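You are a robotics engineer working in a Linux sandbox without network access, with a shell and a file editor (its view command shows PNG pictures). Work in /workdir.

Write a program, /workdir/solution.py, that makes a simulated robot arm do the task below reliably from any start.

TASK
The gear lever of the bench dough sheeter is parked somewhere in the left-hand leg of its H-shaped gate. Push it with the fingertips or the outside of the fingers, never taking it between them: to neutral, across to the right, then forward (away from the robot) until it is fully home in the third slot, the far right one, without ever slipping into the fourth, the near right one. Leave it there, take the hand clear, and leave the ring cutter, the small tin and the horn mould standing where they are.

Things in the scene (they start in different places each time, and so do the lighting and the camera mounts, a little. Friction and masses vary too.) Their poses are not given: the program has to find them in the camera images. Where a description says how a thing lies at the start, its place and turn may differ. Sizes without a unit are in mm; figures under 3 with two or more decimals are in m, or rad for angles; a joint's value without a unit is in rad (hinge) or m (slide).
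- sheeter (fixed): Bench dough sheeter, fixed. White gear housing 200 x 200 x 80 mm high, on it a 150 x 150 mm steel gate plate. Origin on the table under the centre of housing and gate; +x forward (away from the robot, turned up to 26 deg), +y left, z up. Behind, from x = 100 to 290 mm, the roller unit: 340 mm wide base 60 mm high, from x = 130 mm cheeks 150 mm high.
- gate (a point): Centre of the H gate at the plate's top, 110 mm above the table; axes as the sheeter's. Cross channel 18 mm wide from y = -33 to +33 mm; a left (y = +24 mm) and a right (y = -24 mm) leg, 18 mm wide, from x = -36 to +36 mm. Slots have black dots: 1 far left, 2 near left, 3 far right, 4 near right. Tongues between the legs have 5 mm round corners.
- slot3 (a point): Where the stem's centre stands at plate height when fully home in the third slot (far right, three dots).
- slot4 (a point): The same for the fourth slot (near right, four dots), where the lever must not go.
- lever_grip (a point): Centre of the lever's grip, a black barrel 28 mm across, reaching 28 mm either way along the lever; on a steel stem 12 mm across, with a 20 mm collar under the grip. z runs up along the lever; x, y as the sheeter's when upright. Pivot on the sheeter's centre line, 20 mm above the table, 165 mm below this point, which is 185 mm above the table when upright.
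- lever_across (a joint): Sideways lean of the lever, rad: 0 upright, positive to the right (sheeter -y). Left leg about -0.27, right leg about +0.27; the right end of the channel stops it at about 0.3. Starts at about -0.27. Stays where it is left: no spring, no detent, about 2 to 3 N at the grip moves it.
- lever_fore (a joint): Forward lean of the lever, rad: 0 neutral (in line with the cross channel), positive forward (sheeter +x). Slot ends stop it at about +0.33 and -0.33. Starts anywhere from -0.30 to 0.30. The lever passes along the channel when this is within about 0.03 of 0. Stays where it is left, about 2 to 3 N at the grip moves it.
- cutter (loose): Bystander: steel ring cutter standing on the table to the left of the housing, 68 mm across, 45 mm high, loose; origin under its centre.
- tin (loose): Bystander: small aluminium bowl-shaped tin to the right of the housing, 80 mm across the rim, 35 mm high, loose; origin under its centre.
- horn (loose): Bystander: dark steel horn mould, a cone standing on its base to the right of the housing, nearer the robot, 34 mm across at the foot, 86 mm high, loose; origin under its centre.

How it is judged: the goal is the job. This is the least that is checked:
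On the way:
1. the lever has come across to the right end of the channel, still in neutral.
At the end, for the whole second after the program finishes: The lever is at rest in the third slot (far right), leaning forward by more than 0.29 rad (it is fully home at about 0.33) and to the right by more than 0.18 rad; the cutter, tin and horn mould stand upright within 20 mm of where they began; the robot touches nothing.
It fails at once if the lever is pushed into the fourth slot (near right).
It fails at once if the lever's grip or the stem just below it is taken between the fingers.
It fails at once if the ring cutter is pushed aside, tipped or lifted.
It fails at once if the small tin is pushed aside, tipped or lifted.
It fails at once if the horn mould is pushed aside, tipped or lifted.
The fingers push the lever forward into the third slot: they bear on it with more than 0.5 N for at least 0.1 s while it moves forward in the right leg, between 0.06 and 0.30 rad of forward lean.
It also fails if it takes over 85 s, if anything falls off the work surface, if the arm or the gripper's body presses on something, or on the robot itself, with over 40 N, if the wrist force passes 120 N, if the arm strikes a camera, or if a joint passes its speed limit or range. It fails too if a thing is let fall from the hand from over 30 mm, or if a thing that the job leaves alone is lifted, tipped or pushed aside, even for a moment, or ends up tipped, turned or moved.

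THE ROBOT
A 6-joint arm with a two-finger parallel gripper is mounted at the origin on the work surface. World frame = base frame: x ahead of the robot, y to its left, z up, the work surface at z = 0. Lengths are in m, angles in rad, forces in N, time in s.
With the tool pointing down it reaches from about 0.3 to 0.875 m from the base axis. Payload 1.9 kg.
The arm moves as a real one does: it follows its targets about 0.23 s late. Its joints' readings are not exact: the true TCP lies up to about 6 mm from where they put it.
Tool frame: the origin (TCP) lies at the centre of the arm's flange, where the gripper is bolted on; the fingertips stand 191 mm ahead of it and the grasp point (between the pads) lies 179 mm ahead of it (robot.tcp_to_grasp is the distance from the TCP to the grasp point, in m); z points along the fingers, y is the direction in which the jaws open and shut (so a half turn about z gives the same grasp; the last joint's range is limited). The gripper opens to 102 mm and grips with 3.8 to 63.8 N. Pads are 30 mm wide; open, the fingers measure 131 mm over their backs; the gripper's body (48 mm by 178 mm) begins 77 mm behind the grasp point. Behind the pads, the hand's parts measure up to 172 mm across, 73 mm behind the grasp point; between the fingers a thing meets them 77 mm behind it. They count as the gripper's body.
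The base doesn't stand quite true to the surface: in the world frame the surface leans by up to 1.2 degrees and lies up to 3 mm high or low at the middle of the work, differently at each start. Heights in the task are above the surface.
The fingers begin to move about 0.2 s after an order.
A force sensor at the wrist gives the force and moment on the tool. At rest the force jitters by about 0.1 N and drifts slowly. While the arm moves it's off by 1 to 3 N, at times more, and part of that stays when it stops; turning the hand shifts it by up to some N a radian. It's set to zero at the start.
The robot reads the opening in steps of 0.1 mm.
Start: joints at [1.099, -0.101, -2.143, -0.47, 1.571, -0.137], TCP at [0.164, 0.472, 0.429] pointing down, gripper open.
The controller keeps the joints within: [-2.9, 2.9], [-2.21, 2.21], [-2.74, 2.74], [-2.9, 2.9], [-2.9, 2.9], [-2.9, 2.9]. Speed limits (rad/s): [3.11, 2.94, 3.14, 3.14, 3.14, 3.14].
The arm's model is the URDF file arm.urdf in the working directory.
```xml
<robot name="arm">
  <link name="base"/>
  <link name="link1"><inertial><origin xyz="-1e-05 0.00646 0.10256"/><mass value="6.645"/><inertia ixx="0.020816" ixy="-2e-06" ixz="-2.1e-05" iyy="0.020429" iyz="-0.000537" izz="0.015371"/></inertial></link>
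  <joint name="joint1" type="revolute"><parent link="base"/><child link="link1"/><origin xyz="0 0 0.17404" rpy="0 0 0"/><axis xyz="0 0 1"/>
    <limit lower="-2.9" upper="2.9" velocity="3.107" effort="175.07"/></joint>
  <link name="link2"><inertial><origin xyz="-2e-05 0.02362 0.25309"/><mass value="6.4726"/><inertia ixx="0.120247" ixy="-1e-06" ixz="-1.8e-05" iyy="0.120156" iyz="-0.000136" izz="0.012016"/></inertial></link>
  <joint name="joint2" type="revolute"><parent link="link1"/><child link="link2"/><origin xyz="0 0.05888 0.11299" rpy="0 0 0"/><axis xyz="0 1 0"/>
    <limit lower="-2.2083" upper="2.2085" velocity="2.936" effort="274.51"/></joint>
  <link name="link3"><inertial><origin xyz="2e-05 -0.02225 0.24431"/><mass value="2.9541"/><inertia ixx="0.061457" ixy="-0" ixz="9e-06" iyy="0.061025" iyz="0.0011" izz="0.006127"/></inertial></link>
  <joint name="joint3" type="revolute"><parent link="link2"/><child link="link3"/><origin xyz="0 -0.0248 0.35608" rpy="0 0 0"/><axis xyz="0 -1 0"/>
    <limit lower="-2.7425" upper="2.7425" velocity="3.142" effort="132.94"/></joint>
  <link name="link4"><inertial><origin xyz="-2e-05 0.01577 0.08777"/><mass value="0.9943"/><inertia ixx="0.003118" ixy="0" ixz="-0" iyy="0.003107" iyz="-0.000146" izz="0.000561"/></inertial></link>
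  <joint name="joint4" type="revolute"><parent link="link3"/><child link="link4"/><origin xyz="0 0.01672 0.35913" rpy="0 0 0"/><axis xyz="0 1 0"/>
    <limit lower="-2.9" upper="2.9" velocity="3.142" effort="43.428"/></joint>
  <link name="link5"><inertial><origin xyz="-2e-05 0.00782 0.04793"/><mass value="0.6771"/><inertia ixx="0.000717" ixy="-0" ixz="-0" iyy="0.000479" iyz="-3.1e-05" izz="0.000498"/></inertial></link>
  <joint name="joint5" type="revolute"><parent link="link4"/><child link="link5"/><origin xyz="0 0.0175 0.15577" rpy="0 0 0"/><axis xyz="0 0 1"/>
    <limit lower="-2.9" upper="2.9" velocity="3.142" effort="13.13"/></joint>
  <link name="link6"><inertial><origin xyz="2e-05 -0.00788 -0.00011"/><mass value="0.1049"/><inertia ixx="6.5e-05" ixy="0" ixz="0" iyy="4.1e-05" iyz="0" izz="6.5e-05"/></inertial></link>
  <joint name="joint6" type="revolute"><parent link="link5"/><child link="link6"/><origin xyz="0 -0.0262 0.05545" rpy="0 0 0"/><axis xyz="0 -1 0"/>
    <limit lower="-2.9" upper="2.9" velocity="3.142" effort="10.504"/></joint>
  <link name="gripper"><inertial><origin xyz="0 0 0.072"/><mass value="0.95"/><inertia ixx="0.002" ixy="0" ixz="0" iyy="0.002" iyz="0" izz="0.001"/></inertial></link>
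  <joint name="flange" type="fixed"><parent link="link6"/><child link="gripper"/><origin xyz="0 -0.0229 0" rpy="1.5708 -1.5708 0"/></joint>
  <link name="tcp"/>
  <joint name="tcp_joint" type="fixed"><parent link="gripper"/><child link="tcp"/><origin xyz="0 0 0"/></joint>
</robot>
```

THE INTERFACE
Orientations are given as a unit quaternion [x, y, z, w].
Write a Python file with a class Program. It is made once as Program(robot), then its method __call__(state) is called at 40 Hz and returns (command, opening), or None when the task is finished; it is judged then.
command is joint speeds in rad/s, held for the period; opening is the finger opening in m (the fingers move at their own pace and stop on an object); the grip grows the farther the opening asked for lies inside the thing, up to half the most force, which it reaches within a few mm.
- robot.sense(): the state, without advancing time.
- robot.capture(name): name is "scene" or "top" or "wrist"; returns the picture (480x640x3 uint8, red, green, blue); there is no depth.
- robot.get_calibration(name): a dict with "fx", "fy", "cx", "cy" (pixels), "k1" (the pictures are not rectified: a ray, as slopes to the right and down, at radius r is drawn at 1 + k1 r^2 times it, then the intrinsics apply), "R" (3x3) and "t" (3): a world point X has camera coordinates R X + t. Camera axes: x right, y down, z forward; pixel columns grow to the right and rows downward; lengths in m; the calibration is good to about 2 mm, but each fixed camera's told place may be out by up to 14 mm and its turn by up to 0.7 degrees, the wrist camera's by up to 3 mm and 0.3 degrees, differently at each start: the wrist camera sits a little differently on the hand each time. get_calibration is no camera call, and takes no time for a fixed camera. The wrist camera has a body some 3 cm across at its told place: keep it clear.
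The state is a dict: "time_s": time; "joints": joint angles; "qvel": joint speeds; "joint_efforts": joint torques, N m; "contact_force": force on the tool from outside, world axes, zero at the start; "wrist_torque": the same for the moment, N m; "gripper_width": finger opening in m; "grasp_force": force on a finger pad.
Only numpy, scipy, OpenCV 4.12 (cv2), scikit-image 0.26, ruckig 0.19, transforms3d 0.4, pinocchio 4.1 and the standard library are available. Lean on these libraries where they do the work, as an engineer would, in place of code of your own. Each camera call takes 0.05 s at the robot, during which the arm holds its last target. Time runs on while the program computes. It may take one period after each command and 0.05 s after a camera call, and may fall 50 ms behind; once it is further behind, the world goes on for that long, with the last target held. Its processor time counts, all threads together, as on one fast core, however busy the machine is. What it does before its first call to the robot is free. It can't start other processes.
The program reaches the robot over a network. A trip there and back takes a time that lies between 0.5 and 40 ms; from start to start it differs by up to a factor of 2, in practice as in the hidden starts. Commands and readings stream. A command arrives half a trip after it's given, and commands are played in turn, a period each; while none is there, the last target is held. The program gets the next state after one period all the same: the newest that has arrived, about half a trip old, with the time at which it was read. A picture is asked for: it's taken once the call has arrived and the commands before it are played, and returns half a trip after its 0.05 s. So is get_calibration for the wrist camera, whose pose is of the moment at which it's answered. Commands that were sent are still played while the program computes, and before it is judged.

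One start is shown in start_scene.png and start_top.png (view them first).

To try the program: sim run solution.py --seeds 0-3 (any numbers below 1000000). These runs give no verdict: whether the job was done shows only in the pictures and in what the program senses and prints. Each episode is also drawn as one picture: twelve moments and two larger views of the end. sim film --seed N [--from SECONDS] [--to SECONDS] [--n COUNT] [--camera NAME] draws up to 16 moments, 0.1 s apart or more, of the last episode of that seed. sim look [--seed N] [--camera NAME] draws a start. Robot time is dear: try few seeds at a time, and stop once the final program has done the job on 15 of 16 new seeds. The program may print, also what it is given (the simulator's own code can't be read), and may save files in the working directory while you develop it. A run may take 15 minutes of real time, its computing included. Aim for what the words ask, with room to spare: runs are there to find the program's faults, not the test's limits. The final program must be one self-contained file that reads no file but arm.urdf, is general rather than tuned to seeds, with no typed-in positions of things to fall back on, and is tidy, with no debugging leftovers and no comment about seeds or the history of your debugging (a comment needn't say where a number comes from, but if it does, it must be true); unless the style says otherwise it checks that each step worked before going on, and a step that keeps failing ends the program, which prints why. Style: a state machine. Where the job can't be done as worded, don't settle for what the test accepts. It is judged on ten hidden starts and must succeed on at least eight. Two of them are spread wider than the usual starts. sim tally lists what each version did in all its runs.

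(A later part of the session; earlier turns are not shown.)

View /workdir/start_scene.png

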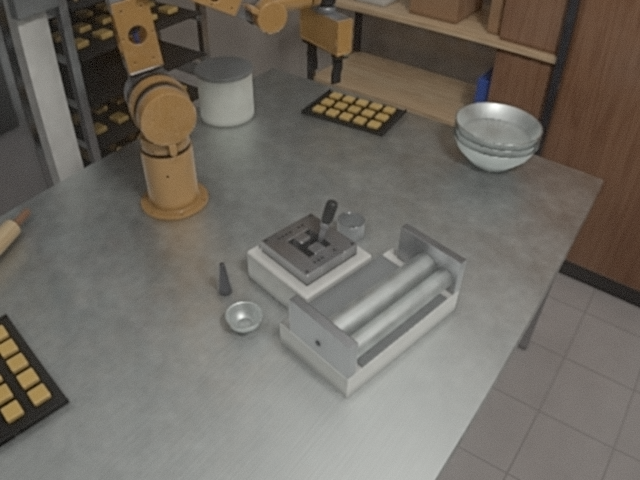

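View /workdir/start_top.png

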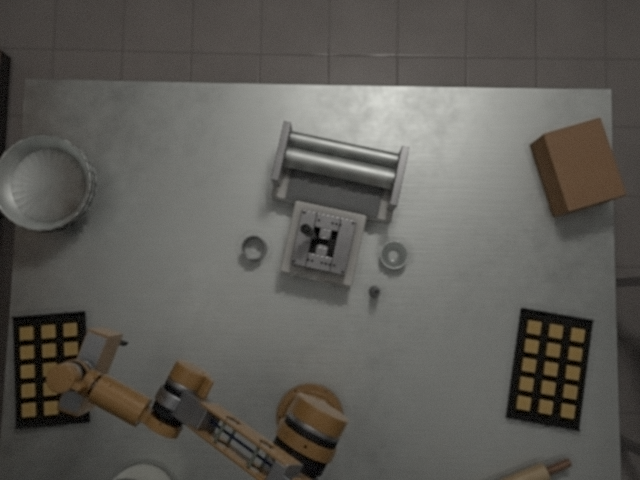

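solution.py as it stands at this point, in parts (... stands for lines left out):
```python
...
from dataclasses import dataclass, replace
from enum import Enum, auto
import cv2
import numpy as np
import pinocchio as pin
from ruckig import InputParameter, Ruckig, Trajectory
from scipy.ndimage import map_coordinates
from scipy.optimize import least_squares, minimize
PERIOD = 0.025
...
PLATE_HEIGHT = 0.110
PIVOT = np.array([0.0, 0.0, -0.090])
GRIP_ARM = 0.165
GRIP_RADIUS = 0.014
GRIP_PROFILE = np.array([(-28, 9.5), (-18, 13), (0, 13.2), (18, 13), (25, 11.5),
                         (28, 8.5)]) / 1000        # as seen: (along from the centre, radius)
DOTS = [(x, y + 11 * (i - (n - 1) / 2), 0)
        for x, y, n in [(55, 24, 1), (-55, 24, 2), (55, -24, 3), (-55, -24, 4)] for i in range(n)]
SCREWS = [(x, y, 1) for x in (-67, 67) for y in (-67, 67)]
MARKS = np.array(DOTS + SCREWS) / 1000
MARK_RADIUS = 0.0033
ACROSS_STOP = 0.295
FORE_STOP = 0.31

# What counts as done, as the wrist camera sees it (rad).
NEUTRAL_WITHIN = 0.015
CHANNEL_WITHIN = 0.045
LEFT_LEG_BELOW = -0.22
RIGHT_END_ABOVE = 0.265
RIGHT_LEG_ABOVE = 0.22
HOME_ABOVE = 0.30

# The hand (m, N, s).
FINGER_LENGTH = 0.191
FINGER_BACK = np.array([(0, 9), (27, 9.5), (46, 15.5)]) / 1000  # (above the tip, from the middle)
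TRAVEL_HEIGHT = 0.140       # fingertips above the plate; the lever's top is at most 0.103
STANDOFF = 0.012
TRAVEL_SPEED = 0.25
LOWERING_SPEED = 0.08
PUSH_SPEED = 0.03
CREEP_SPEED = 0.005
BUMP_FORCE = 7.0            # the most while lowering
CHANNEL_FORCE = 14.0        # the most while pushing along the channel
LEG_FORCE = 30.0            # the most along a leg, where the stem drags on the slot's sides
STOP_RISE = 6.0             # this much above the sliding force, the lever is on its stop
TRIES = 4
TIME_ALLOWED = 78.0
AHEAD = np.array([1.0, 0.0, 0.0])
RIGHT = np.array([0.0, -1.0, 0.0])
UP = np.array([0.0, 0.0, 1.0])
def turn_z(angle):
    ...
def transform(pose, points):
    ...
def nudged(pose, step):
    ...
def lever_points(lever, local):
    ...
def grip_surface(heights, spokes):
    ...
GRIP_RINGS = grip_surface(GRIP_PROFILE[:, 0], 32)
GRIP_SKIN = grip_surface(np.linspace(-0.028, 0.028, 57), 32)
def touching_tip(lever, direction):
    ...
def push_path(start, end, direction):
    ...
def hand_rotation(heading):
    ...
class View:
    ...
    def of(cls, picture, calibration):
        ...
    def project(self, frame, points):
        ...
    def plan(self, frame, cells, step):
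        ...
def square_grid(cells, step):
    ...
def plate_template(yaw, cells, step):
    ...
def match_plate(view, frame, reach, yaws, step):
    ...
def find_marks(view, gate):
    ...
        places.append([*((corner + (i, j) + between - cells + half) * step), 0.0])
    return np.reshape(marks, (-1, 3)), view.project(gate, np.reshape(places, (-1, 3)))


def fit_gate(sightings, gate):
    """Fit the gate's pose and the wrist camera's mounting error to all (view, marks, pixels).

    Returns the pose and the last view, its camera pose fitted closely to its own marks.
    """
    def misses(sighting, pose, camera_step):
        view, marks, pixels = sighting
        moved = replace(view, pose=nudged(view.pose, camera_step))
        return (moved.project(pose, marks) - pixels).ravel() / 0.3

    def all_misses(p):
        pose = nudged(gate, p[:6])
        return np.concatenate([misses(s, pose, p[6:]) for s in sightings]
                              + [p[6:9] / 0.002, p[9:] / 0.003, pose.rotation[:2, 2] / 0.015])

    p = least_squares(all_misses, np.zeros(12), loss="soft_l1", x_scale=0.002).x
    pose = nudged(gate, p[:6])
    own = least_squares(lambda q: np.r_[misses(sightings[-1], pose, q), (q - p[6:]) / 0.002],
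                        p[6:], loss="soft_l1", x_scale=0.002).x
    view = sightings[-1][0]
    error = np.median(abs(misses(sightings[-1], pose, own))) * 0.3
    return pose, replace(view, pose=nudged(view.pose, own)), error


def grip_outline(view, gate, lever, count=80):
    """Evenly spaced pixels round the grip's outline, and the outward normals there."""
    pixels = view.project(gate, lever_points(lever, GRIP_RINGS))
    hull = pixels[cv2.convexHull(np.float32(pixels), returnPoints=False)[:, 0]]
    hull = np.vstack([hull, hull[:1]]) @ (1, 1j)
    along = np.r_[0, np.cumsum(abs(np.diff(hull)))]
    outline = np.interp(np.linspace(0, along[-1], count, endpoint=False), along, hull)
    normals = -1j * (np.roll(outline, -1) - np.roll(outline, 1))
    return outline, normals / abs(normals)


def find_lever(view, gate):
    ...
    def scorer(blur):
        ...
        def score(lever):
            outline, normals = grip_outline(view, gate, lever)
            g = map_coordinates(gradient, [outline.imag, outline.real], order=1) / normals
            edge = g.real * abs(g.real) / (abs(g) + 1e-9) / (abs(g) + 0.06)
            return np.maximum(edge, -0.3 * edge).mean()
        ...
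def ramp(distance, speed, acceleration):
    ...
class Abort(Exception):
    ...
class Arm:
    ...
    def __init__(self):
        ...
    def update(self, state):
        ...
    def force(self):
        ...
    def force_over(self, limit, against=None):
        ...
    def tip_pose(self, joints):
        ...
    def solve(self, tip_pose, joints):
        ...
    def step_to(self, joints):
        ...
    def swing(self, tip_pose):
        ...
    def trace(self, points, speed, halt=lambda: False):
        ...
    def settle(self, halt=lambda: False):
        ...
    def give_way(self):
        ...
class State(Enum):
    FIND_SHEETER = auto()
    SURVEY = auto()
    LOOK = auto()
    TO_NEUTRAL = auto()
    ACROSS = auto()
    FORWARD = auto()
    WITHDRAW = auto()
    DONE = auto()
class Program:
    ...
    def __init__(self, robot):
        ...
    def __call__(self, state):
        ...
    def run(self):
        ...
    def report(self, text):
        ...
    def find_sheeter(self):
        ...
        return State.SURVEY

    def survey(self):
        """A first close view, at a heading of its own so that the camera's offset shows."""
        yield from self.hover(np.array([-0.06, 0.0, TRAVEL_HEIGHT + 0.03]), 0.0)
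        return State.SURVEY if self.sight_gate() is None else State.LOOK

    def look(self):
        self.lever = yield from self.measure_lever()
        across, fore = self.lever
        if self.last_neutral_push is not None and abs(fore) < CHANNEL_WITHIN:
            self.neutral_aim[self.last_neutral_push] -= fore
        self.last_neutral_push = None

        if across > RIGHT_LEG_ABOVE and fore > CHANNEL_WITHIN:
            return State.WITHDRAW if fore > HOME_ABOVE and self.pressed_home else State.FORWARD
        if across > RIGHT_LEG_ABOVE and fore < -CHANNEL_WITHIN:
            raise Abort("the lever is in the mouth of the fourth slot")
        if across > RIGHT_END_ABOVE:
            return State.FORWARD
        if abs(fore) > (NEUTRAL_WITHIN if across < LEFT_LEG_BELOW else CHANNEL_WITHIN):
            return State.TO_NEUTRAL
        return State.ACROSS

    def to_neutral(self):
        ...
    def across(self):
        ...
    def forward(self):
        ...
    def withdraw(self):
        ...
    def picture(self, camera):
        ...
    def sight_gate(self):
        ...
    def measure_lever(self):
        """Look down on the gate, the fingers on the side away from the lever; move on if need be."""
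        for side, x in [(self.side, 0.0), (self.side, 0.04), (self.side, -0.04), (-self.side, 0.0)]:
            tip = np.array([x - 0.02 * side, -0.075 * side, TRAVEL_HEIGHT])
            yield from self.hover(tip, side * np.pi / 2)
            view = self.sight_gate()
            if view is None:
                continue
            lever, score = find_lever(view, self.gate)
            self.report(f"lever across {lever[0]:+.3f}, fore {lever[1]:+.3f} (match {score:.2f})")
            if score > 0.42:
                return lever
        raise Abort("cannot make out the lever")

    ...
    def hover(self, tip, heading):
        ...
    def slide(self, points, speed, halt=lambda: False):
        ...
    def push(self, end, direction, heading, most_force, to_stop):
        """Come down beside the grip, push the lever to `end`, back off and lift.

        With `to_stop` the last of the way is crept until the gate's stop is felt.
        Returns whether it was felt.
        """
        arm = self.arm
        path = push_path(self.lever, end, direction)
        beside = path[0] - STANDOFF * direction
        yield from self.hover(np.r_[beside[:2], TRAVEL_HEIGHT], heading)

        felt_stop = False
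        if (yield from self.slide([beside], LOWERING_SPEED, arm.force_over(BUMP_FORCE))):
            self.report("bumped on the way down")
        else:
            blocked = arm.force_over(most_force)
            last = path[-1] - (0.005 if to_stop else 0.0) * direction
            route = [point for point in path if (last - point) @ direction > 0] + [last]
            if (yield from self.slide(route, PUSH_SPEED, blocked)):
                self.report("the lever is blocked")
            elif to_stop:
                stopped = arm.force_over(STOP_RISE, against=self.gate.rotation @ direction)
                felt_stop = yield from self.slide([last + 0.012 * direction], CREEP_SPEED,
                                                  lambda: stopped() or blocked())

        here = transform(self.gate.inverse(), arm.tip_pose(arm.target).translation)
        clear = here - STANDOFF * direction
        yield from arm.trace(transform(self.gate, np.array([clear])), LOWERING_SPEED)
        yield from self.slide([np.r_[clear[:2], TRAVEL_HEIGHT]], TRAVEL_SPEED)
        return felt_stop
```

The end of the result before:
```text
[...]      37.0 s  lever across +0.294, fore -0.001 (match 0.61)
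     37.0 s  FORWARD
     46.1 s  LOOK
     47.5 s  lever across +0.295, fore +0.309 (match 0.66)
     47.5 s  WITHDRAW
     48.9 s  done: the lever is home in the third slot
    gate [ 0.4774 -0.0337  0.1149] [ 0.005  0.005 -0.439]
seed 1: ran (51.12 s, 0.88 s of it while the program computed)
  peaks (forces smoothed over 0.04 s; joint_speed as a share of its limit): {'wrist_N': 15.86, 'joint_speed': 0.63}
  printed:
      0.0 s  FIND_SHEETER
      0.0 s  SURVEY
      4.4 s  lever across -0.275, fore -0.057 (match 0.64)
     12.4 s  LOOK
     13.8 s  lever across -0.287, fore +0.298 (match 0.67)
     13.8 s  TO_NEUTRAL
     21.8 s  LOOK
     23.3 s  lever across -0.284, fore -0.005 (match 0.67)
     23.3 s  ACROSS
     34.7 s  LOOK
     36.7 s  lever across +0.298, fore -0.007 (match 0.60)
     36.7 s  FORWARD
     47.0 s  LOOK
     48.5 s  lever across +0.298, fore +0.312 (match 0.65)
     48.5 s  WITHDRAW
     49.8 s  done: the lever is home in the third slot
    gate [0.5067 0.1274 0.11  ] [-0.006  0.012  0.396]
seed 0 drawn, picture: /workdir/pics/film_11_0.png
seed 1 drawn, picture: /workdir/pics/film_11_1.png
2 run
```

```bash
cd /workdir; python3 - <<'E'
s=open('solution.py').read()
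def rep(a,b):
    global s
    assert s.count(a)==1,a
    s=s.replace(a,b)
rep("LEFT_LEG_BELOW = -0.22\n","IN_CHANNEL_ABOVE = -0.11\n")
rep("(NEUTRAL_WITHIN if across < LEFT_LEG_BELOW else CHANNEL_WITHIN)","(CHANNEL_WITHIN if across > IN_CHANNEL_ABOVE else NEUTRAL_WITHIN)")
rep('''        yield from self.hover(np.r_[beside[:2], TRAVEL_HEIGHT], heading)

''','''        yield from self.hover(np.r_[beside[:2], TRAVEL_HEIGHT], heading)
        if arm.state["gripper_width"] > 0.003:
            raise Abort("the jaws are not shut")

''')
rep("    Returns the pose and the last view, its camera pose fitted closely to its own marks.\n",
    "    Returns the pose, the last view with its camera fitted closely to its own marks, and\n    that view's median miss in pixels.\n")
rep("- pixels).ravel() / 0.3","- pixels).ravel() / MARK_NOISE")
rep("own))) * 0.3","own))) * MARK_NOISE")
rep("MARK_RADIUS = 0.0033\n","MARK_RADIUS = 0.0033\nMARK_NOISE = 0.3            # pixels\n")
rep('''"""Evenly spaced pixels round the grip's outline, and the outward normals there."""''','''"""Evenly spaced pixels round the grip's outline and its outward normals, as x + iy."""''')
rep('''"""Look down on the gate, the fingers on the side away from the lever; move on if need be."""''','''"""Look down on the gate, fingers on the side away from the lever; try other views."""''')
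rep('''    def look(self):
''','''    def look(self):
        """See what the last push did and choose the next one."""
''')
rep("# The hand (m, N, s).","# The hand and its moves (m, N, s).")
rep('''            edge = g.real''','''            # Clear edges along the outline count; those lighter on the inside count less.
            edge = g.real''')
open('solution.py','w').write(s)
E
cat solution.py; sim run solution.py --seeds 100-103 | grep -v -E "  [A-Z_]+$"
```

```text
"""Shift a dough sheeter's gear lever through its H gate into the third slot.

The top camera finds the gate roughly. The wrist camera then fixes the gate's pose from the
dots and screws on its plate, and the lever's two angles from the outline of its grip. The
jaws stay shut and every push is made with the back of a finger. After each push the hand
lifts and looks, and what it sees decides the next state.

Gate frame: origin at the centre of the H on the plate's top, x forward, y left, z up.
"""
from dataclasses import dataclass, replace
from enum import Enum, auto

import cv2
import numpy as np
import pinocchio as pin
from ruckig import InputParameter, Ruckig, Trajectory
from scipy.ndimage import map_coordinates
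from scipy.optimize import least_squares, minimize

PERIOD = 0.025

# The sheeter (m, rad).
PLATE_HEIGHT = 0.110
PIVOT = np.array([0.0, 0.0, -0.090])
GRIP_ARM = 0.165
GRIP_RADIUS = 0.014
GRIP_PROFILE = np.array([(-28, 9.5), (-18, 13), (0, 13.2), (18, 13), (25, 11.5),
                         (28, 8.5)]) / 1000        # as seen: (along from the centre, radius)
DOTS = [(x, y + 11 * (i - (n - 1) / 2), 0)
        for x, y, n in [(55, 24, 1), (-55, 24, 2), (55, -24, 3), (-55, -24, 4)] for i in range(n)]
SCREWS = [(x, y, 1) for x in (-67, 67) for y in (-67, 67)]
MARKS = np.array(DOTS + SCREWS) / 1000
MARK_RADIUS = 0.0033
MARK_NOISE = 0.3            # pixels
ACROSS_STOP = 0.295
FORE_STOP = 0.31

# What counts as done, as the wrist camera sees it (rad).
NEUTRAL_WITHIN = 0.015
CHANNEL_WITHIN = 0.045
IN_CHANNEL_ABOVE = -0.11
RIGHT_END_ABOVE = 0.265
RIGHT_LEG_ABOVE = 0.22
HOME_ABOVE = 0.30

# The hand and its moves (m, N, s).
FINGER_LENGTH = 0.191
FINGER_BACK = np.array([(0, 9), (27, 9.5), (46, 15.5)]) / 1000  # (above the tip, from the middle)
TRAVEL_HEIGHT = 0.140       # fingertips above the plate; the lever's top is at most 0.103
STANDOFF = 0.012
TRAVEL_SPEED = 0.25
LOWERING_SPEED = 0.08
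PUSH_SPEED = 0.03
CREEP_SPEED = 0.005
BUMP_FORCE = 7.0            # the most while lowering
CHANNEL_FORCE = 14.0        # the most while pushing along the channel
LEG_FORCE = 30.0            # the most along a leg, where the stem drags on the slot's sides
STOP_RISE = 6.0             # this much above the sliding force, the lever is on its stop
TRIES = 4
TIME_ALLOWED = 78.0

AHEAD = np.array([1.0, 0.0, 0.0])
RIGHT = np.array([0.0, -1.0, 0.0])
UP = np.array([0.0, 0.0, 1.0])


# ---------------------------------------------------------------- geometry

def turn_z(angle):
    return pin.rpy.rpyToMatrix(0.0, 0.0, angle)


def transform(pose, points):
    return points @ pose.rotation.T + pose.translation


def nudged(pose, step):
    """The pose shifted by step[:3] and turned by step[3:], in its own axes."""
    return pose * pin.SE3(pin.exp3(np.asarray(step[3:])), np.asarray(step[:3]))


def lever_points(lever, local):
    """Gate coordinates of points given about the grip's centre; lever is (across, fore)."""
    across, fore = lever
    rotation = pin.rpy.rpyToMatrix(across, 0.0, 0.0) @ pin.rpy.rpyToMatrix(0.0, fore, 0.0)
    return (local + np.array([0.0, 0.0, GRIP_ARM])) @ rotation.T + PIVOT


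def grip_surface(heights, spokes):
    radii = np.interp(heights, *GRIP_PROFILE.T)
    angles = np.linspace(0, 2 * np.pi, spokes, endpoint=False)
    return np.array([(r * np.cos(a), r * np.sin(a), h)
                     for h, r in zip(heights, radii) for a in angles])


GRIP_RINGS = grip_surface(GRIP_PROFILE[:, 0], 32)
GRIP_SKIN = grip_surface(np.linspace(-0.028, 0.028, 57), 32)


def touching_tip(lever, direction):
    """Where the fingertips stand when a finger's back just meets the grip along a direction.

    Their height is that of one spot on the grip's near side, so that the finger does not rub
    along the grip as it leans.
    """
    tip = lever_points(lever, 0.002 * UP)
    tip[2] = lever_points(lever, -0.006 * UP - GRIP_RADIUS * direction)[2]
    skin = lever_points(lever, GRIP_SKIN) - tip
    skin = skin[skin[:, 2] >= 0]
    return tip + direction * np.min(skin @ direction - np.interp(skin[:, 2], *FINGER_BACK.T))


def push_path(start, end, direction):
    """Fingertip points that carry the lever from one (across, fore) to another."""
    return np.array([touching_tip(lever, direction) for lever in np.linspace(start, end, 7)])


def hand_rotation(heading):
    """Fingers down, the camera's side of the hand toward `heading`."""
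    return turn_z(heading) @ np.diag([1.0, -1.0, -1.0])


# ---------------------------------------------------------------- vision

@dataclass
class View:
    """A picture (log brightness) with its camera's calibration and pose in the world."""
    image: np.ndarray
    calibration: dict
    pose: pin.SE3

    @classmethod
    def of(cls, picture, calibration):
        grey = cv2.cvtColor(picture, cv2.COLOR_RGB2GRAY).astype(np.float32)
        pose = pin.SE3(np.array(calibration["R"]), np.array(calibration["t"])).inverse()
        return cls(np.log(grey + 10), calibration, pose)

    def project(self, frame, points):
        """Pixels of points given in a frame."""
        c = self.calibration
        seen = transform(self.pose.inverse() * frame, points)
        slopes = seen[..., :2] / seen[..., 2:]
        slopes = slopes * (1 + c["k1"] * (slopes ** 2).sum(-1, keepdims=True))
        return slopes * (c["fx"], c["fy"]) + (c["cx"], c["cy"])

    def plan(self, frame, cells, step):
        """The frame's z = 0 plane seen from above: rows along x, columns along y."""
        x, y = square_grid(cells, step)
        pixels = self.project(frame, np.stack([x, y, 0 * x], -1)).astype(np.float32)
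        return cv2.remap(self.image, pixels, None, cv2.INTER_LINEAR,
                         borderMode=cv2.BORDER_REPLICATE)


def square_grid(cells, step):
    axis = np.arange(-cells, cells + 1) * step
    return np.meshgrid(axis, axis, indexing="ij")


def plate_template(yaw, cells, step):
    """The middle of the plate from above: light, with the H and the dots dark."""
    u, v = square_grid(3 * cells + 1, step / 3)
    x, y = np.cos(yaw) * u + np.sin(yaw) * v, np.cos(yaw) * v - np.sin(yaw) * u
    dark = (abs(y) < 0.033) & ((abs(x) < 0.009) | ((abs(x) < 0.036) & (abs(y) > 0.015)))
    for mark_x, mark_y, _ in MARKS[:len(DOTS)]:
        dark |= (x - mark_x) ** 2 + (y - mark_y) ** 2 < MARK_RADIUS ** 2
    light = cv2.resize(np.float32(~dark), (2 * cells + 1,) * 2, interpolation=cv2.INTER_AREA)
    return cv2.GaussianBlur(light, (0, 0), 0.8)


def match_plate(view, frame, reach, yaws, step):
    """Search the frame's plane for the plate. Returns its pose and the correlation."""
    half, slack = round(0.058 / step), round(reach / step)
    plan = view.plan(frame, half + slack, step)
    found = []
    for yaw in yaws:
        scores = cv2.matchTemplate(plan, plate_template(yaw, half, step), cv2.TM_CCOEFF_NORMED)
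        _, score, _, (column, row) = cv2.minMaxLoc(scores)
        found.append((score, (row - slack) * step, (column - slack) * step, yaw))
    score, x, y, yaw = max(found)
    return nudged(frame, (x, y, 0, 0, 0, yaw)), score


def find_marks(view, gate):
    """The dots and screws visible near where `gate` puts them: (gate points, pixels)."""
    step, cells, half, slack = 0.0005, 170, 10, 7
    disc = np.float32(np.hypot(*square_grid(half, step)) > MARK_RADIUS)
    scores = cv2.matchTemplate(view.plan(gate, cells, step), cv2.GaussianBlur(disc, (0, 0), 1.2),
                               cv2.TM_CCOEFF_NORMED)
    marks, places = [], []
    for mark in MARKS:
        corner = np.round(mark[:2] / step).astype(int) + cells - half - slack
        window = scores[corner[0]:corner[0] + 2 * slack + 1, corner[1]:corner[1] + 2 * slack + 1]
        i, j = np.unravel_index(window.argmax(), window.shape)
        if window[i, j] < 0.65 or not (0 < i < 2 * slack and 0 < j < 2 * slack):
            continue
        between = [(a - c) / (2 * (a - 2 * b + c))
                   for a, b, c in (window[i - 1:i + 2, j], window[i, j - 1:j + 2])]
        marks.append(mark)
        places.append([*((corner + (i, j) + between - cells + half) * step), 0.0])
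    return np.reshape(marks, (-1, 3)), view.project(gate, np.reshape(places, (-1, 3)))


def fit_gate(sightings, gate):
    """Fit the gate's pose and the wrist camera's mounting error to all (view, marks, pixels).

    Returns the pose, the last view with its camera fitted closely to its own marks, and
    that view's median miss in pixels.
    """
    def misses(sighting, pose, camera_step):
        view, marks, pixels = sighting
        moved = replace(view, pose=nudged(view.pose, camera_step))
        return (moved.project(pose, marks) - pixels).ravel() / MARK_NOISE

    def all_misses(p):
        pose = nudged(gate, p[:6])
        return np.concatenate([misses(s, pose, p[6:]) for s in sightings]
                              + [p[6:9] / 0.002, p[9:] / 0.003, pose.rotation[:2, 2] / 0.015])

    p = least_squares(all_misses, np.zeros(12), loss="soft_l1", x_scale=0.002).x
    pose = nudged(gate, p[:6])
    own = least_squares(lambda q: np.r_[misses(sightings[-1], pose, q), (q - p[6:]) / 0.002],
                        p[6:], loss="soft_l1", x_scale=0.002).x
    view = sightings[-1][0]
    error = np.median(abs(misses(sightings[-1], pose, own))) * MARK_NOISE
    return pose, replace(view, pose=nudged(view.pose, own)), error


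def grip_outline(view, gate, lever, count=80):
    """Evenly spaced pixels round the grip's outline and its outward normals, as x + iy."""
    pixels = view.project(gate, lever_points(lever, GRIP_RINGS))
    hull = pixels[cv2.convexHull(np.float32(pixels), returnPoints=False)[:, 0]]
    hull = np.vstack([hull, hull[:1]]) @ (1, 1j)
    along = np.r_[0, np.cumsum(abs(np.diff(hull)))]
    outline = np.interp(np.linspace(0, along[-1], count, endpoint=False), along, hull)
    normals = -1j * (np.roll(outline, -1) - np.roll(outline, 1))
    return outline, normals / abs(normals)


def find_lever(view, gate):
    """The (across, fore) at which the grip's outline best lies on edges, and how well (0..1)."""
    def scorer(blur):
        smooth = cv2.GaussianBlur(view.image, (0, 0), blur)
        rows, columns = np.gradient(smooth)
        gradient = (columns + 1j * rows) * blur

        def score(lever):
            outline, normals = grip_outline(view, gate, lever)
            g = map_coordinates(gradient, [outline.imag, outline.real], order=1) / normals
            # Clear edges along the outline count; those lighter on the inside count less.
            edge = g.real * abs(g.real) / (abs(g) + 1e-9) / (abs(g) + 0.06)
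            return np.maximum(edge, -0.3 * edge).mean()
        return score

    grid = np.arange(-0.33, 0.331, 0.015)
    candidates = [(a, f) for a in grid for f in grid if 0.2 < abs(a) < 0.32 or abs(f) < 0.07]
    candidates.sort(key=scorer(2.0), reverse=True)
    fine = scorer(0.9)
    fits = [minimize(lambda lever: -fine(lever), start, method="Nelder-Mead",
                     options={"initial_simplex": start + 0.006 * np.eye(3, 2),
                              "xatol": 3e-4, "fatol": 1e-3})
            for start in np.array(candidates[:8])]
    best = min(fits, key=lambda fit: fit.fun)
    return best.x, -best.fun


# ---------------------------------------------------------------- motion

def ramp(distance, speed, acceleration):
    """Jerk-limited progress from 0 to `distance`, one value a period."""
    if distance < 1e-6:
        return []
    goal = InputParameter(1)
    goal.target_position = [distance]
    goal.max_velocity = [speed]
    goal.max_acceleration = [acceleration]
    goal.max_jerk = [8 * acceleration]
    trajectory = Trajectory(1)
    Ruckig(1).calculate(goal, trajectory)
    times = np.arange(PERIOD, trajectory.duration, PERIOD)
    return [trajectory.at_time(t)[0][0] for t in times] + [distance]


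class Abort(Exception):
    """The job cannot go on."""


class Arm:
    """Moves the fingertips. The moves are generators of joint speeds, one a period."""

    def __init__(self):
        self.model = pin.buildModelFromUrdf("arm.urdf")
        self.data = self.model.createData()
        self.tcp = self.model.getFrameId("tcp")
        self.state = None
        self.target = None

    def update(self, state):
        self.state = state
        if self.target is None:
            self.target = np.array(state["joints"])

    @property
    def force(self):
        return np.array(self.state["contact_force"])

    def force_over(self, limit, against=None):
        """A test of whether the force has changed from now by over `limit`, or its part
        against a direction has."""
        start = self.force
        if against is None:
            return lambda: np.linalg.norm(self.force - start) > limit
        return lambda: (start - self.force) @ against > limit

    def tip_pose(self, joints):
        pin.framesForwardKinematics(self.model, self.data, np.asarray(joints))
        return nudged(self.data.oMf[self.tcp], (0, 0, FINGER_LENGTH, 0, 0, 0))

    def solve(self, tip_pose, joints):
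        wanted = nudged(tip_pose, (0, 0, -FINGER_LENGTH, 0, 0, 0))
        for _ in range(40):
            pin.framesForwardKinematics(self.model, self.data, joints)
            error = pin.log6(self.data.oMf[self.tcp].actInv(wanted)).vector
            if abs(error).max() < 1e-6:
                if (abs(joints) < self.model.upperPositionLimit - 0.03).all():
                    return joints
                break
            jacobian = pin.computeFrameJacobian(self.model, self.data, joints, self.tcp, pin.LOCAL)
            step = np.linalg.solve(jacobian, error)
            joints = joints + step * min(1.0, 0.3 / abs(step).max())
        raise Abort(f"the fingertips cannot reach {tip_pose.translation.round(3)}")

    def step_to(self, joints):
        speeds = (joints - self.target) / PERIOD
        self.target = joints
        return speeds

    def swing(self, tip_pose):
        """Go to a fingers-down pose by a straight line in the joints."""
        start, guess = self.target, self.target.copy()
        guess[0] = np.arctan2(tip_pose.translation[1], tip_pose.translation[0])
        guess[5] = guess[0] - np.arctan2(tip_pose.rotation[1, 0], tip_pose.rotation[0, 0])
        change = self.solve(tip_pose, guess) - start
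        distance = abs(change * (2, 2, 2, 1, 1, 1)).max()
        for done in ramp(distance, 2.0, 5.0):
            yield self.step_to(start + change * done / distance)

    def trace(self, points, speed, halt=lambda: False):
        """Move through world points without turning. Returns True if `halt` cut it short."""
        start = self.tip_pose(self.target)
        points = np.vstack([start.translation, points])
        along = np.r_[0, np.cumsum(np.linalg.norm(np.diff(points, axis=0), axis=1))]
        for done in ramp(along[-1], speed, 0.8):
            if halt():
                return True
            point = np.array([np.interp(done, along, axis) for axis in points.T])
            yield self.step_to(self.solve(pin.SE3(start.rotation, point), self.target))
        return False

    def settle(self, halt=lambda: False):
        """Wait for the arm to catch up with its target. Returns True if `halt` cut it short."""
        for _ in range(round(1.5 / PERIOD)):
            if halt():
                return True
            if (abs(self.state["joints"] - self.target).max() < 0.003
                    and abs(np.array(self.state["qvel"])).max() < 0.006):
                break
            yield np.zeros(6)
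        return False

    def give_way(self):
        """Take the target back to where the arm is, so that it presses no further."""
        change = np.array(self.state["joints"]) - self.target
        steps = int(abs(change).max() / (0.5 * PERIOD)) + 1
        for _ in range(steps):
            yield self.step_to(self.target + change / steps)


# ---------------------------------------------------------------- the task

class State(Enum):
    FIND_SHEETER = auto()
    SURVEY = auto()
    LOOK = auto()
    TO_NEUTRAL = auto()
    ACROSS = auto()
    FORWARD = auto()
    WITHDRAW = auto()
    DONE = auto()


class Program:
    """Each state is a generator of joint speeds that returns the next state."""

    def __init__(self, robot):
        self.robot = robot
        self.arm = Arm()
        self.gate = None            # its pose in the world
        self.lever = None           # (across, fore) as last seen
        self.sightings = []
        self.side = 1               # the leg the lever should be in: 1 left, -1 right
        self.neutral_aim = {1: 0.0, -1: 0.0}    # fore to aim for, by direction of the push
        self.last_neutral_push = None
        self.pressed_home = False
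        self.commands = self.run()

    def __call__(self, state):
        self.arm.update(state)
        speeds = next(self.commands, None)
        return None if speeds is None else (speeds, 0.0)

    def run(self):
        handlers = {State.FIND_SHEETER: self.find_sheeter, State.SURVEY: self.survey,
                    State.LOOK: self.look, State.TO_NEUTRAL: self.to_neutral,
                    State.ACROSS: self.across, State.FORWARD: self.forward,
                    State.WITHDRAW: self.withdraw}
        visits = dict.fromkeys(State, 0)
        state = State.FIND_SHEETER
        try:
            while state is not State.DONE:
                visits[state] += 1
                if state is not State.LOOK and visits[state] > TRIES:
                    raise Abort(f"no success in {TRIES} tries")
                if state is not State.WITHDRAW and self.arm.state["time_s"] > TIME_ALLOWED:
                    raise Abort("out of time")
                self.report(state.name)
                state = yield from handlers[state]()
            self.report("done: the lever is home in the third slot")
        except Abort as reason:
            self.report(f"FAILED in {state.name}: {reason}")

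    def report(self, text):
        print(f"{self.arm.state['time_s']:5.1f} s  {text}")

    # States

    def find_sheeter(self):
        yield np.zeros(6)
        workspace = pin.SE3(np.eye(3), np.array([0.55, 0.0, PLATE_HEIGHT]))
        self.gate, score = match_plate(self.picture("top"), workspace, 0.35,
                                       np.radians(np.arange(-40, 41, 4)), 0.0025)
        if score < 0.65:
            self.report(f"no gate in the top picture (match {score:.2f})")
            return State.FIND_SHEETER
        return State.SURVEY

    def survey(self):
        """A first close view, at a heading of its own so that the camera's offset shows."""
        yield from self.hover(np.array([-0.06, 0.0, TRAVEL_HEIGHT + 0.03]), 0.0)
        return State.SURVEY if self.sight_gate() is None else State.LOOK

    def look(self):
        """See what the last push did and choose the next one."""
        self.lever = yield from self.measure_lever()
        across, fore = self.lever
        if self.last_neutral_push is not None and abs(fore) < CHANNEL_WITHIN:
            self.neutral_aim[self.last_neutral_push] -= fore
        self.last_neutral_push = None

        if across > RIGHT_LEG_ABOVE and fore > CHANNEL_WITHIN:
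            return State.WITHDRAW if fore > HOME_ABOVE and self.pressed_home else State.FORWARD
        if across > RIGHT_LEG_ABOVE and fore < -CHANNEL_WITHIN:
            raise Abort("the lever is in the mouth of the fourth slot")
        if across > RIGHT_END_ABOVE:
            return State.FORWARD
        if abs(fore) > (CHANNEL_WITHIN if across > IN_CHANNEL_ABOVE else NEUTRAL_WITHIN):
            return State.TO_NEUTRAL
        return State.ACROSS

    def to_neutral(self):
        across, fore = self.lever
        sense = -1 if fore > 0 else 1
        end = (across, self.neutral_aim[sense])
        yield from self.push(end, sense * AHEAD, np.pi / 2, LEG_FORCE, to_stop=False)
        self.last_neutral_push = sense
        return State.LOOK

    def across(self):
        yield from self.push((ACROSS_STOP, 0.0), RIGHT, 0.0, CHANNEL_FORCE, to_stop=True)
        self.side = -1
        return State.LOOK

    def forward(self):
        end = (ACROSS_STOP, FORE_STOP)
        self.pressed_home = yield from self.push(end, AHEAD, -np.pi / 2, LEG_FORCE, to_stop=True)
        return State.LOOK

    def withdraw(self):
        tip = self.arm.tip_pose(self.arm.target).translation
        yield from self.arm.trace([tip + 0.04 * UP], TRAVEL_SPEED)
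        yield from self.arm.settle()
        return State.DONE

    # Seeing

    def picture(self, camera):
        return View.of(self.robot.capture(camera), self.robot.get_calibration(camera))

    def sight_gate(self):
        """Refine the gate's pose with a wrist picture. Returns the view, or None if it's poor."""
        view = self.picture("wrist")
        gate, score = match_plate(view, self.gate, 0.06, np.radians(np.arange(-8, 9, 2)), 0.0012)
        marks, pixels = find_marks(view, gate)
        if score > 0.55 and len(marks) >= 8:
            sightings = self.sightings + [(view, marks, pixels)]
            gate, view, error = fit_gate(sightings, gate)
            if error < 0.4:
                self.gate, self.sightings = gate, sightings
                return view
        self.report(f"gate not seen well (match {score:.2f}, {len(marks)} marks)")
        return None

    def measure_lever(self):
        """Look down on the gate, fingers on the side away from the lever; try other views."""
        for side, x in [(self.side, 0.0), (self.side, 0.04), (self.side, -0.04), (-self.side, 0.0)]:
            tip = np.array([x - 0.02 * side, -0.075 * side, TRAVEL_HEIGHT])
            yield from self.hover(tip, side * np.pi / 2)
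            view = self.sight_gate()
            if view is None:
                continue
            lever, score = find_lever(view, self.gate)
            self.report(f"lever across {lever[0]:+.3f}, fore {lever[1]:+.3f} (match {score:.2f})")
            if score > 0.42:
                return lever
        raise Abort("cannot make out the lever")

    # Moving, in the gate's frame

    def hover(self, tip, heading):
        yield from self.arm.swing(self.gate * pin.SE3(hand_rotation(heading), tip))
        yield from self.arm.settle()

    def slide(self, points, speed, halt=lambda: False):
        """Trace the points and settle. Returns True if `halt` cut that short."""
        points = transform(self.gate, np.array(points))
        halted = ((yield from self.arm.trace(points, speed, halt))
                  or (yield from self.arm.settle(halt)))
        if halted:
            yield from self.arm.give_way()
        return halted

    def push(self, end, direction, heading, most_force, to_stop):
        """Come down beside the grip, push the lever to `end`, back off and lift.

        With `to_stop` the last of the way is crept until the gate's stop is felt.
        Returns whether it was felt.
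        """
        arm = self.arm
        path = push_path(self.lever, end, direction)
        beside = path[0] - STANDOFF * direction
        yield from self.hover(np.r_[beside[:2], TRAVEL_HEIGHT], heading)
        if arm.state["gripper_width"] > 0.003:
            raise Abort("the jaws are not shut")

        felt_stop = False
        if (yield from self.slide([beside], LOWERING_SPEED, arm.force_over(BUMP_FORCE))):
            self.report("bumped on the way down")
        else:
            blocked = arm.force_over(most_force)
            last = path[-1] - (0.005 if to_stop else 0.0) * direction
            route = [point for point in path if (last - point) @ direction > 0] + [last]
            if (yield from self.slide(route, PUSH_SPEED, blocked)):
                self.report("the lever is blocked")
            elif to_stop:
                stopped = arm.force_over(STOP_RISE, against=self.gate.rotation @ direction)
                felt_stop = yield from self.slide([last + 0.012 * direction], CREEP_SPEED,
                                                  lambda: stopped() or blocked())

        here = transform(self.gate.inverse(), arm.tip_pose(arm.target).translation)
        clear = here - STANDOFF * direction
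        yield from arm.trace(transform(self.gate, np.array([clear])), LOWERING_SPEED)
        yield from self.slide([np.r_[clear[:2], TRAVEL_HEIGHT]], TRAVEL_SPEED)
        return felt_stop
seed 100: ran (30.81 s, 0.66 s of it while the program computed)
  peaks (forces smoothed over 0.04 s; joint_speed as a share of its limit): {'wrist_N': 16.35, 'joint_speed': 0.63}
  printed:
      4.8 s  lever across -0.260, fore +0.003 (match 0.61)
     17.9 s  lever across +0.294, fore +0.002 (match 0.61)
     28.2 s  lever across +0.295, fore +0.312 (match 0.63)
     29.5 s  done: the lever is home in the third slot
seed 101: ran (40.06 s, 0.72 s of it while the program computed)
  peaks (forces smoothed over 0.04 s; joint_speed as a share of its limit): {'wrist_N': 14.6, 'joint_speed': 0.63}
  printed:
      4.9 s  lever across -0.275, fore -0.089 (match 0.62)
     12.8 s  lever across -0.274, fore -0.001 (match 0.61)
     25.9 s  lever across +0.291, fore -0.001 (match 0.73)
     37.4 s  lever across +0.292, fore +0.308 (match 0.69)
     38.8 s  done: the lever is home in the third slot
seed 102: ran (38.37 s, 0.8 s of it while the program computed)
  peaks (forces smoothed over 0.04 s; joint_speed as a share of its limit): {'wrist_N': 14.02, 'joint_speed': 0.63}
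  printed:
      4.5 s  lever across -0.275, fore -0.111 (match 0.64)
     12.6 s  lever across -0.274, fore +0.000 (match 0.66)
     25.6 s  lever across +0.292, fore -0.001 (match 0.75)
     35.7 s  lever across +0.293, fore +0.309 (match 0.75)
     37.1 s  done: the lever is home in the third slot
seed 103: ran (39.84 s, 0.82 s of it while the program computed)
  peaks (forces smoothed over 0.04 s; joint_speed as a share of its limit): {'wrist_N': 15.68, 'joint_speed': 0.63}
  printed:
      4.9 s  lever across -0.268, fore -0.044 (match 0.62)
     12.5 s  lever across -0.268, fore +0.005 (match 0.63)
     25.6 s  lever across +0.295, fore +0.003 (match 0.66)
     37.1 s  lever across +0.294, fore +0.309 (match 0.62)
     38.5 s  done: the lever is home in the third slot
seed 100 drawn, picture: /workdir/pics/film_15_100.png
seed 101 drawn, picture: /workdir/pics/film_15_101.png
seed 102 drawn, picture: /workdir/pics/film_15_102.png
seed 103 drawn, picture: /workdir/pics/film_15_103.png
4 run
```

```bash
cd /workdir; sim run solution.py --seeds 104-109 | grep -v -E "  [A-Z_]+$|printed|drawn"
```

```bash
cd /workdir; sim run solution.py --seeds 110-115 | grep -v -E "  [A-Z_]+$|printed|drawn"; sim tally solution.py; ls pics
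```

```text
seed 104: ran (38.92 s, 0.84 s of it while the program computed)
  peaks (forces smoothed over 0.04 s; joint_speed as a share of its limit): {'wrist_N': 16.98, 'joint_speed': 0.63}
      4.8 s  lever across -0.274, fore -0.062 (match 0.77)
     12.5 s  lever across -0.274, fore -0.002 (match 0.77)
     25.8 s  lever across +0.292, fore -0.003 (match 0.78)
     36.3 s  lever across +0.293, fore +0.311 (match 0.79)
     37.6 s  done: the lever is home in the third slot
seed 105: ran (31.52 s, 0.69 s of it while the program computed)
  peaks (forces smoothed over 0.04 s; joint_speed as a share of its limit): {'wrist_N': 16.85, 'joint_speed': 0.63}
      4.4 s  lever across -0.268, fore -0.008 (match 0.73)
     17.4 s  lever across +0.296, fore -0.008 (match 0.63)
     28.8 s  lever across +0.295, fore +0.308 (match 0.72)
     30.2 s  done: the lever is home in the third slot
seed 106: ran (40.38 s, 0.78 s of it while the program computed)
  peaks (forces smoothed over 0.04 s; joint_speed as a share of its limit): {'wrist_N': 14.29, 'joint_speed': 0.63}
      5.1 s  lever across -0.262, fore -0.062 (match 0.69)
     12.8 s  lever across -0.263, fore +0.004 (match 0.66)
     26.1 s  lever across +0.295, fore +0.002 (match 0.69)
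     37.7 s  lever across +0.297, fore +0.309 (match 0.64)
     39.1 s  done: the lever is home in the third slot
seed 107: ran (40.42 s, 0.8 s of it while the program computed)
  peaks (forces smoothed over 0.04 s; joint_speed as a share of its limit): {'wrist_N': 14.08, 'joint_speed': 0.63}
      4.9 s  lever across -0.274, fore -0.110 (match 0.68)
     13.1 s  lever across -0.272, fore +0.002 (match 0.69)
     26.2 s  lever across +0.292, fore -0.001 (match 0.71)
     37.7 s  lever across +0.293, fore +0.308 (match 0.68)
     39.1 s  done: the lever is home in the third slot
seed 108: ran (39.85 s, 0.78 s of it while the program computed)
  peaks (forces smoothed over 0.04 s; joint_speed as a share of its limit): {'wrist_N': 14.92, 'joint_speed': 0.63}
      4.8 s  lever across -0.274, fore +0.071 (match 0.64)
     12.7 s  lever across -0.272, fore -0.003 (match 0.59)
     25.8 s  lever across +0.293, fore -0.004 (match 0.67)
     37.2 s  lever across +0.295, fore +0.309 (match 0.73)
     38.5 s  done: the lever is home in the third slot
seed 109: ran (39.93 s, 0.79 s of it while the program computed)
  peaks (forces smoothed over 0.04 s; joint_speed as a share of its limit): {'wrist_N': 16.59, 'joint_speed': 0.63}
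      5.1 s  lever across -0.278, fore +0.019 (match 0.62)
     12.6 s  lever across -0.279, fore +0.001 (match 0.63)
     25.7 s  lever across +0.290, fore -0.001 (match 0.74)
     37.3 s  lever across +0.293, fore +0.310 (match 0.63)
     38.6 s  done: the lever is home in the third slot
6 run
```

```text
seed 110: ran (38.63 s, 0.86 s of it while the program computed)
  peaks (forces smoothed over 0.04 s; joint_speed as a share of its limit): {'wrist_N': 15.71, 'joint_speed': 0.63}
      4.4 s  lever across -0.278, fore -0.121 (match 0.65)
     12.5 s  lever across -0.276, fore +0.002 (match 0.69)
     25.7 s  lever across +0.291, fore +0.001 (match 0.73)
     36.0 s  lever across +0.293, fore +0.310 (match 0.74)
     37.3 s  done: the lever is home in the third slot
seed 111: ran (40.08 s, 0.79 s of it while the program computed)
  peaks (forces smoothed over 0.04 s; joint_speed as a share of its limit): {'wrist_N': 17.28, 'joint_speed': 0.63}
      4.8 s  lever across -0.276, fore +0.066 (match 0.57)
     12.7 s  lever across -0.276, fore -0.004 (match 0.55)
     25.9 s  lever across +0.289, fore -0.007 (match 0.67)
     37.4 s  lever across +0.291, fore +0.312 (match 0.69)
     38.8 s  done: the lever is home in the third slot
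seed 112: ran (39.58 s, 0.87 s of it while the program computed)
  peaks (forces smoothed over 0.04 s; joint_speed as a share of its limit): {'wrist_N': 16.4, 'joint_speed': 0.63}
      4.7 s  lever across -0.265, fore +0.043 (match 0.68)
     12.3 s  lever across -0.265, fore -0.003 (match 0.68)
     25.6 s  lever across +0.295, fore -0.006 (match 0.63)
     36.9 s  lever across +0.295, fore +0.306 (match 0.71)
     38.3 s  done: the lever is home in the third slot
seed 113: ran (40.01 s, 0.78 s of it while the program computed)
  peaks (forces smoothed over 0.04 s; joint_speed as a share of its limit): {'wrist_N': 16.04, 'joint_speed': 0.63}
      5.1 s  lever across -0.270, fore -0.052 (match 0.68)
     12.7 s  lever across -0.270, fore +0.002 (match 0.67)
     25.8 s  lever across +0.293, fore +0.001 (match 0.71)
     37.4 s  lever across +0.293, fore +0.311 (match 0.65)
     38.7 s  done: the lever is home in the third slot
seed 114: ran (40.31 s, 0.78 s of it while the program computed)
  peaks (forces smoothed over 0.04 s; joint_speed as a share of its limit): {'wrist_N': 13.72, 'joint_speed': 0.63}
      5.0 s  lever across -0.263, fore -0.061 (match 0.70)
     12.9 s  lever across -0.264, fore -0.000 (match 0.69)
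     26.0 s  lever across +0.295, fore -0.002 (match 0.62)
     37.6 s  lever across +0.296, fore +0.306 (match 0.73)
     39.0 s  done: the lever is home in the third slot
seed 115: ran (39.46 s, 0.71 s of it while the program computed)
  peaks (forces smoothed over 0.04 s; joint_speed as a share of its limit): {'wrist_N': 15.69, 'joint_speed': 0.63}
      5.0 s  lever across -0.274, fore +0.028 (match 0.70)
     12.5 s  lever across -0.274, fore +0.000 (match 0.70)
     25.6 s  lever across +0.294, fore -0.002 (match 0.64)
     36.8 s  lever across +0.295, fore +0.307 (match 0.70)
     38.1 s  done: the lever is home in the third slot
6 run
version 1, dev/p0.py: 1 runs, on seeds 0; peak wrist force 0 N, highest fall 0 mm, largest shift of a thing to be left alone 0 mm
version 2, dev/p1.py: 1 runs, on seeds 2; peak wrist force 2 N, highest fall 0 mm, largest shift of a thing to be left alone 0 mm
version 3, dev/t.py: 1 runs, on seeds 2; peak wrist force 14 N, highest fall 0 mm, largest shift of a thing to be left alone 0 mm
version 4, dev/t.py: 2 runs, on seeds 2-3; peak wrist force 12 N, highest fall 0 mm, largest shift of a thing to be left alone 0 mm
version 5, dev/t.py: 1 runs, on seeds 7; peak wrist force 17 N, highest fall 0 mm, largest shift of a thing to be left alone 0 mm
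version 6, dev/t.py: 3 runs, on seeds 0-2; peak wrist force 16 N, highest fall 0 mm, largest shift of a thing to be left alone 0 mm
version 7, dev/t2.py: 2 runs, on seeds 0-1; peak wrist force 16 N, highest fall 0 mm, largest shift of a thing to be left alone 0 mm
version 8, solution.py as it stands: 16 runs, on seeds 100-115; peak wrist force 17 N, highest fall 0 mm, largest shift of a thing to be left alone 0 mm
film_11_0.png
film_11_1.png
film_15_100.png
film_15_101.png
film_15_102.png
film_15_103.png
film_21_104.png
film_21_105.png
film_21_106.png
film_21_107.png
film_21_108.png
film_21_109.png
film_27_110.png
film_27_111.png
film_27_112.png
film_27_113.png
film_27_114.png
film_27_115.png
film_2_2.png
film_3_2.png
film_5_2.png
film_5_3.png
film_6_7.png
film_9_0.png
film_9_1.png
film_9_2.png
look_1.png
look_10.png
look_2.png
look_3.png
look_4.png
look_5.png
look_6.png
look_7.png
look_8.png
look_9.png
```

```bash
cd /workdir; python3 -c "
import cv2,glob,numpy as np
fs=sorted(glob.glob('pics/film_*_1??.png'),key=lambda f:f[-7:])
ims=[cv2.imread(f)[675:1035,100:540] for f in fs]
cv2.imwrite('dev/m.png',np.vstack([np.hstack(ims[i:i+4]) for i in range(0,16,4)]))"
```

View /workdir/dev/m.png

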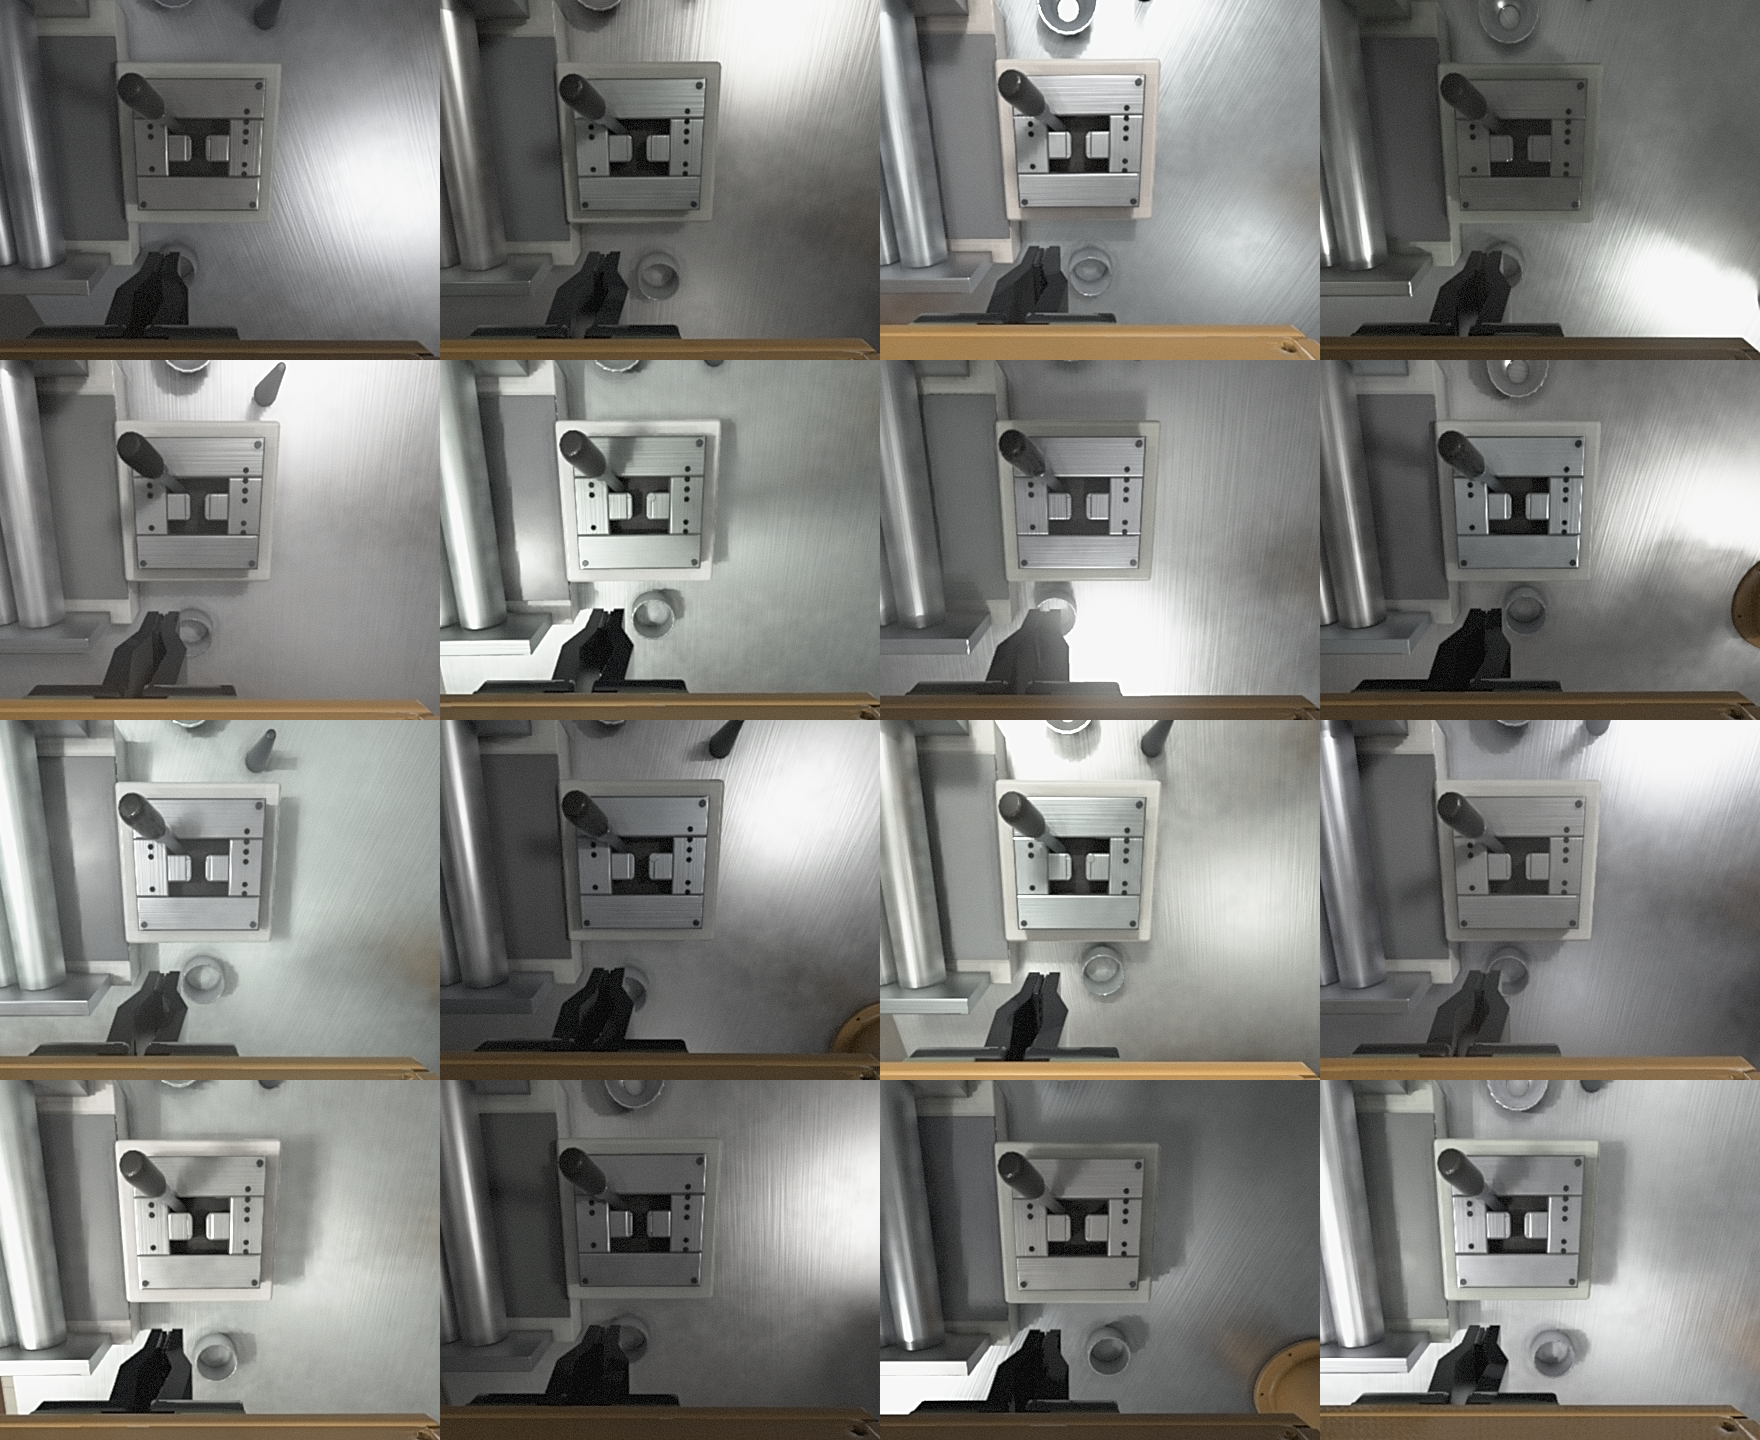

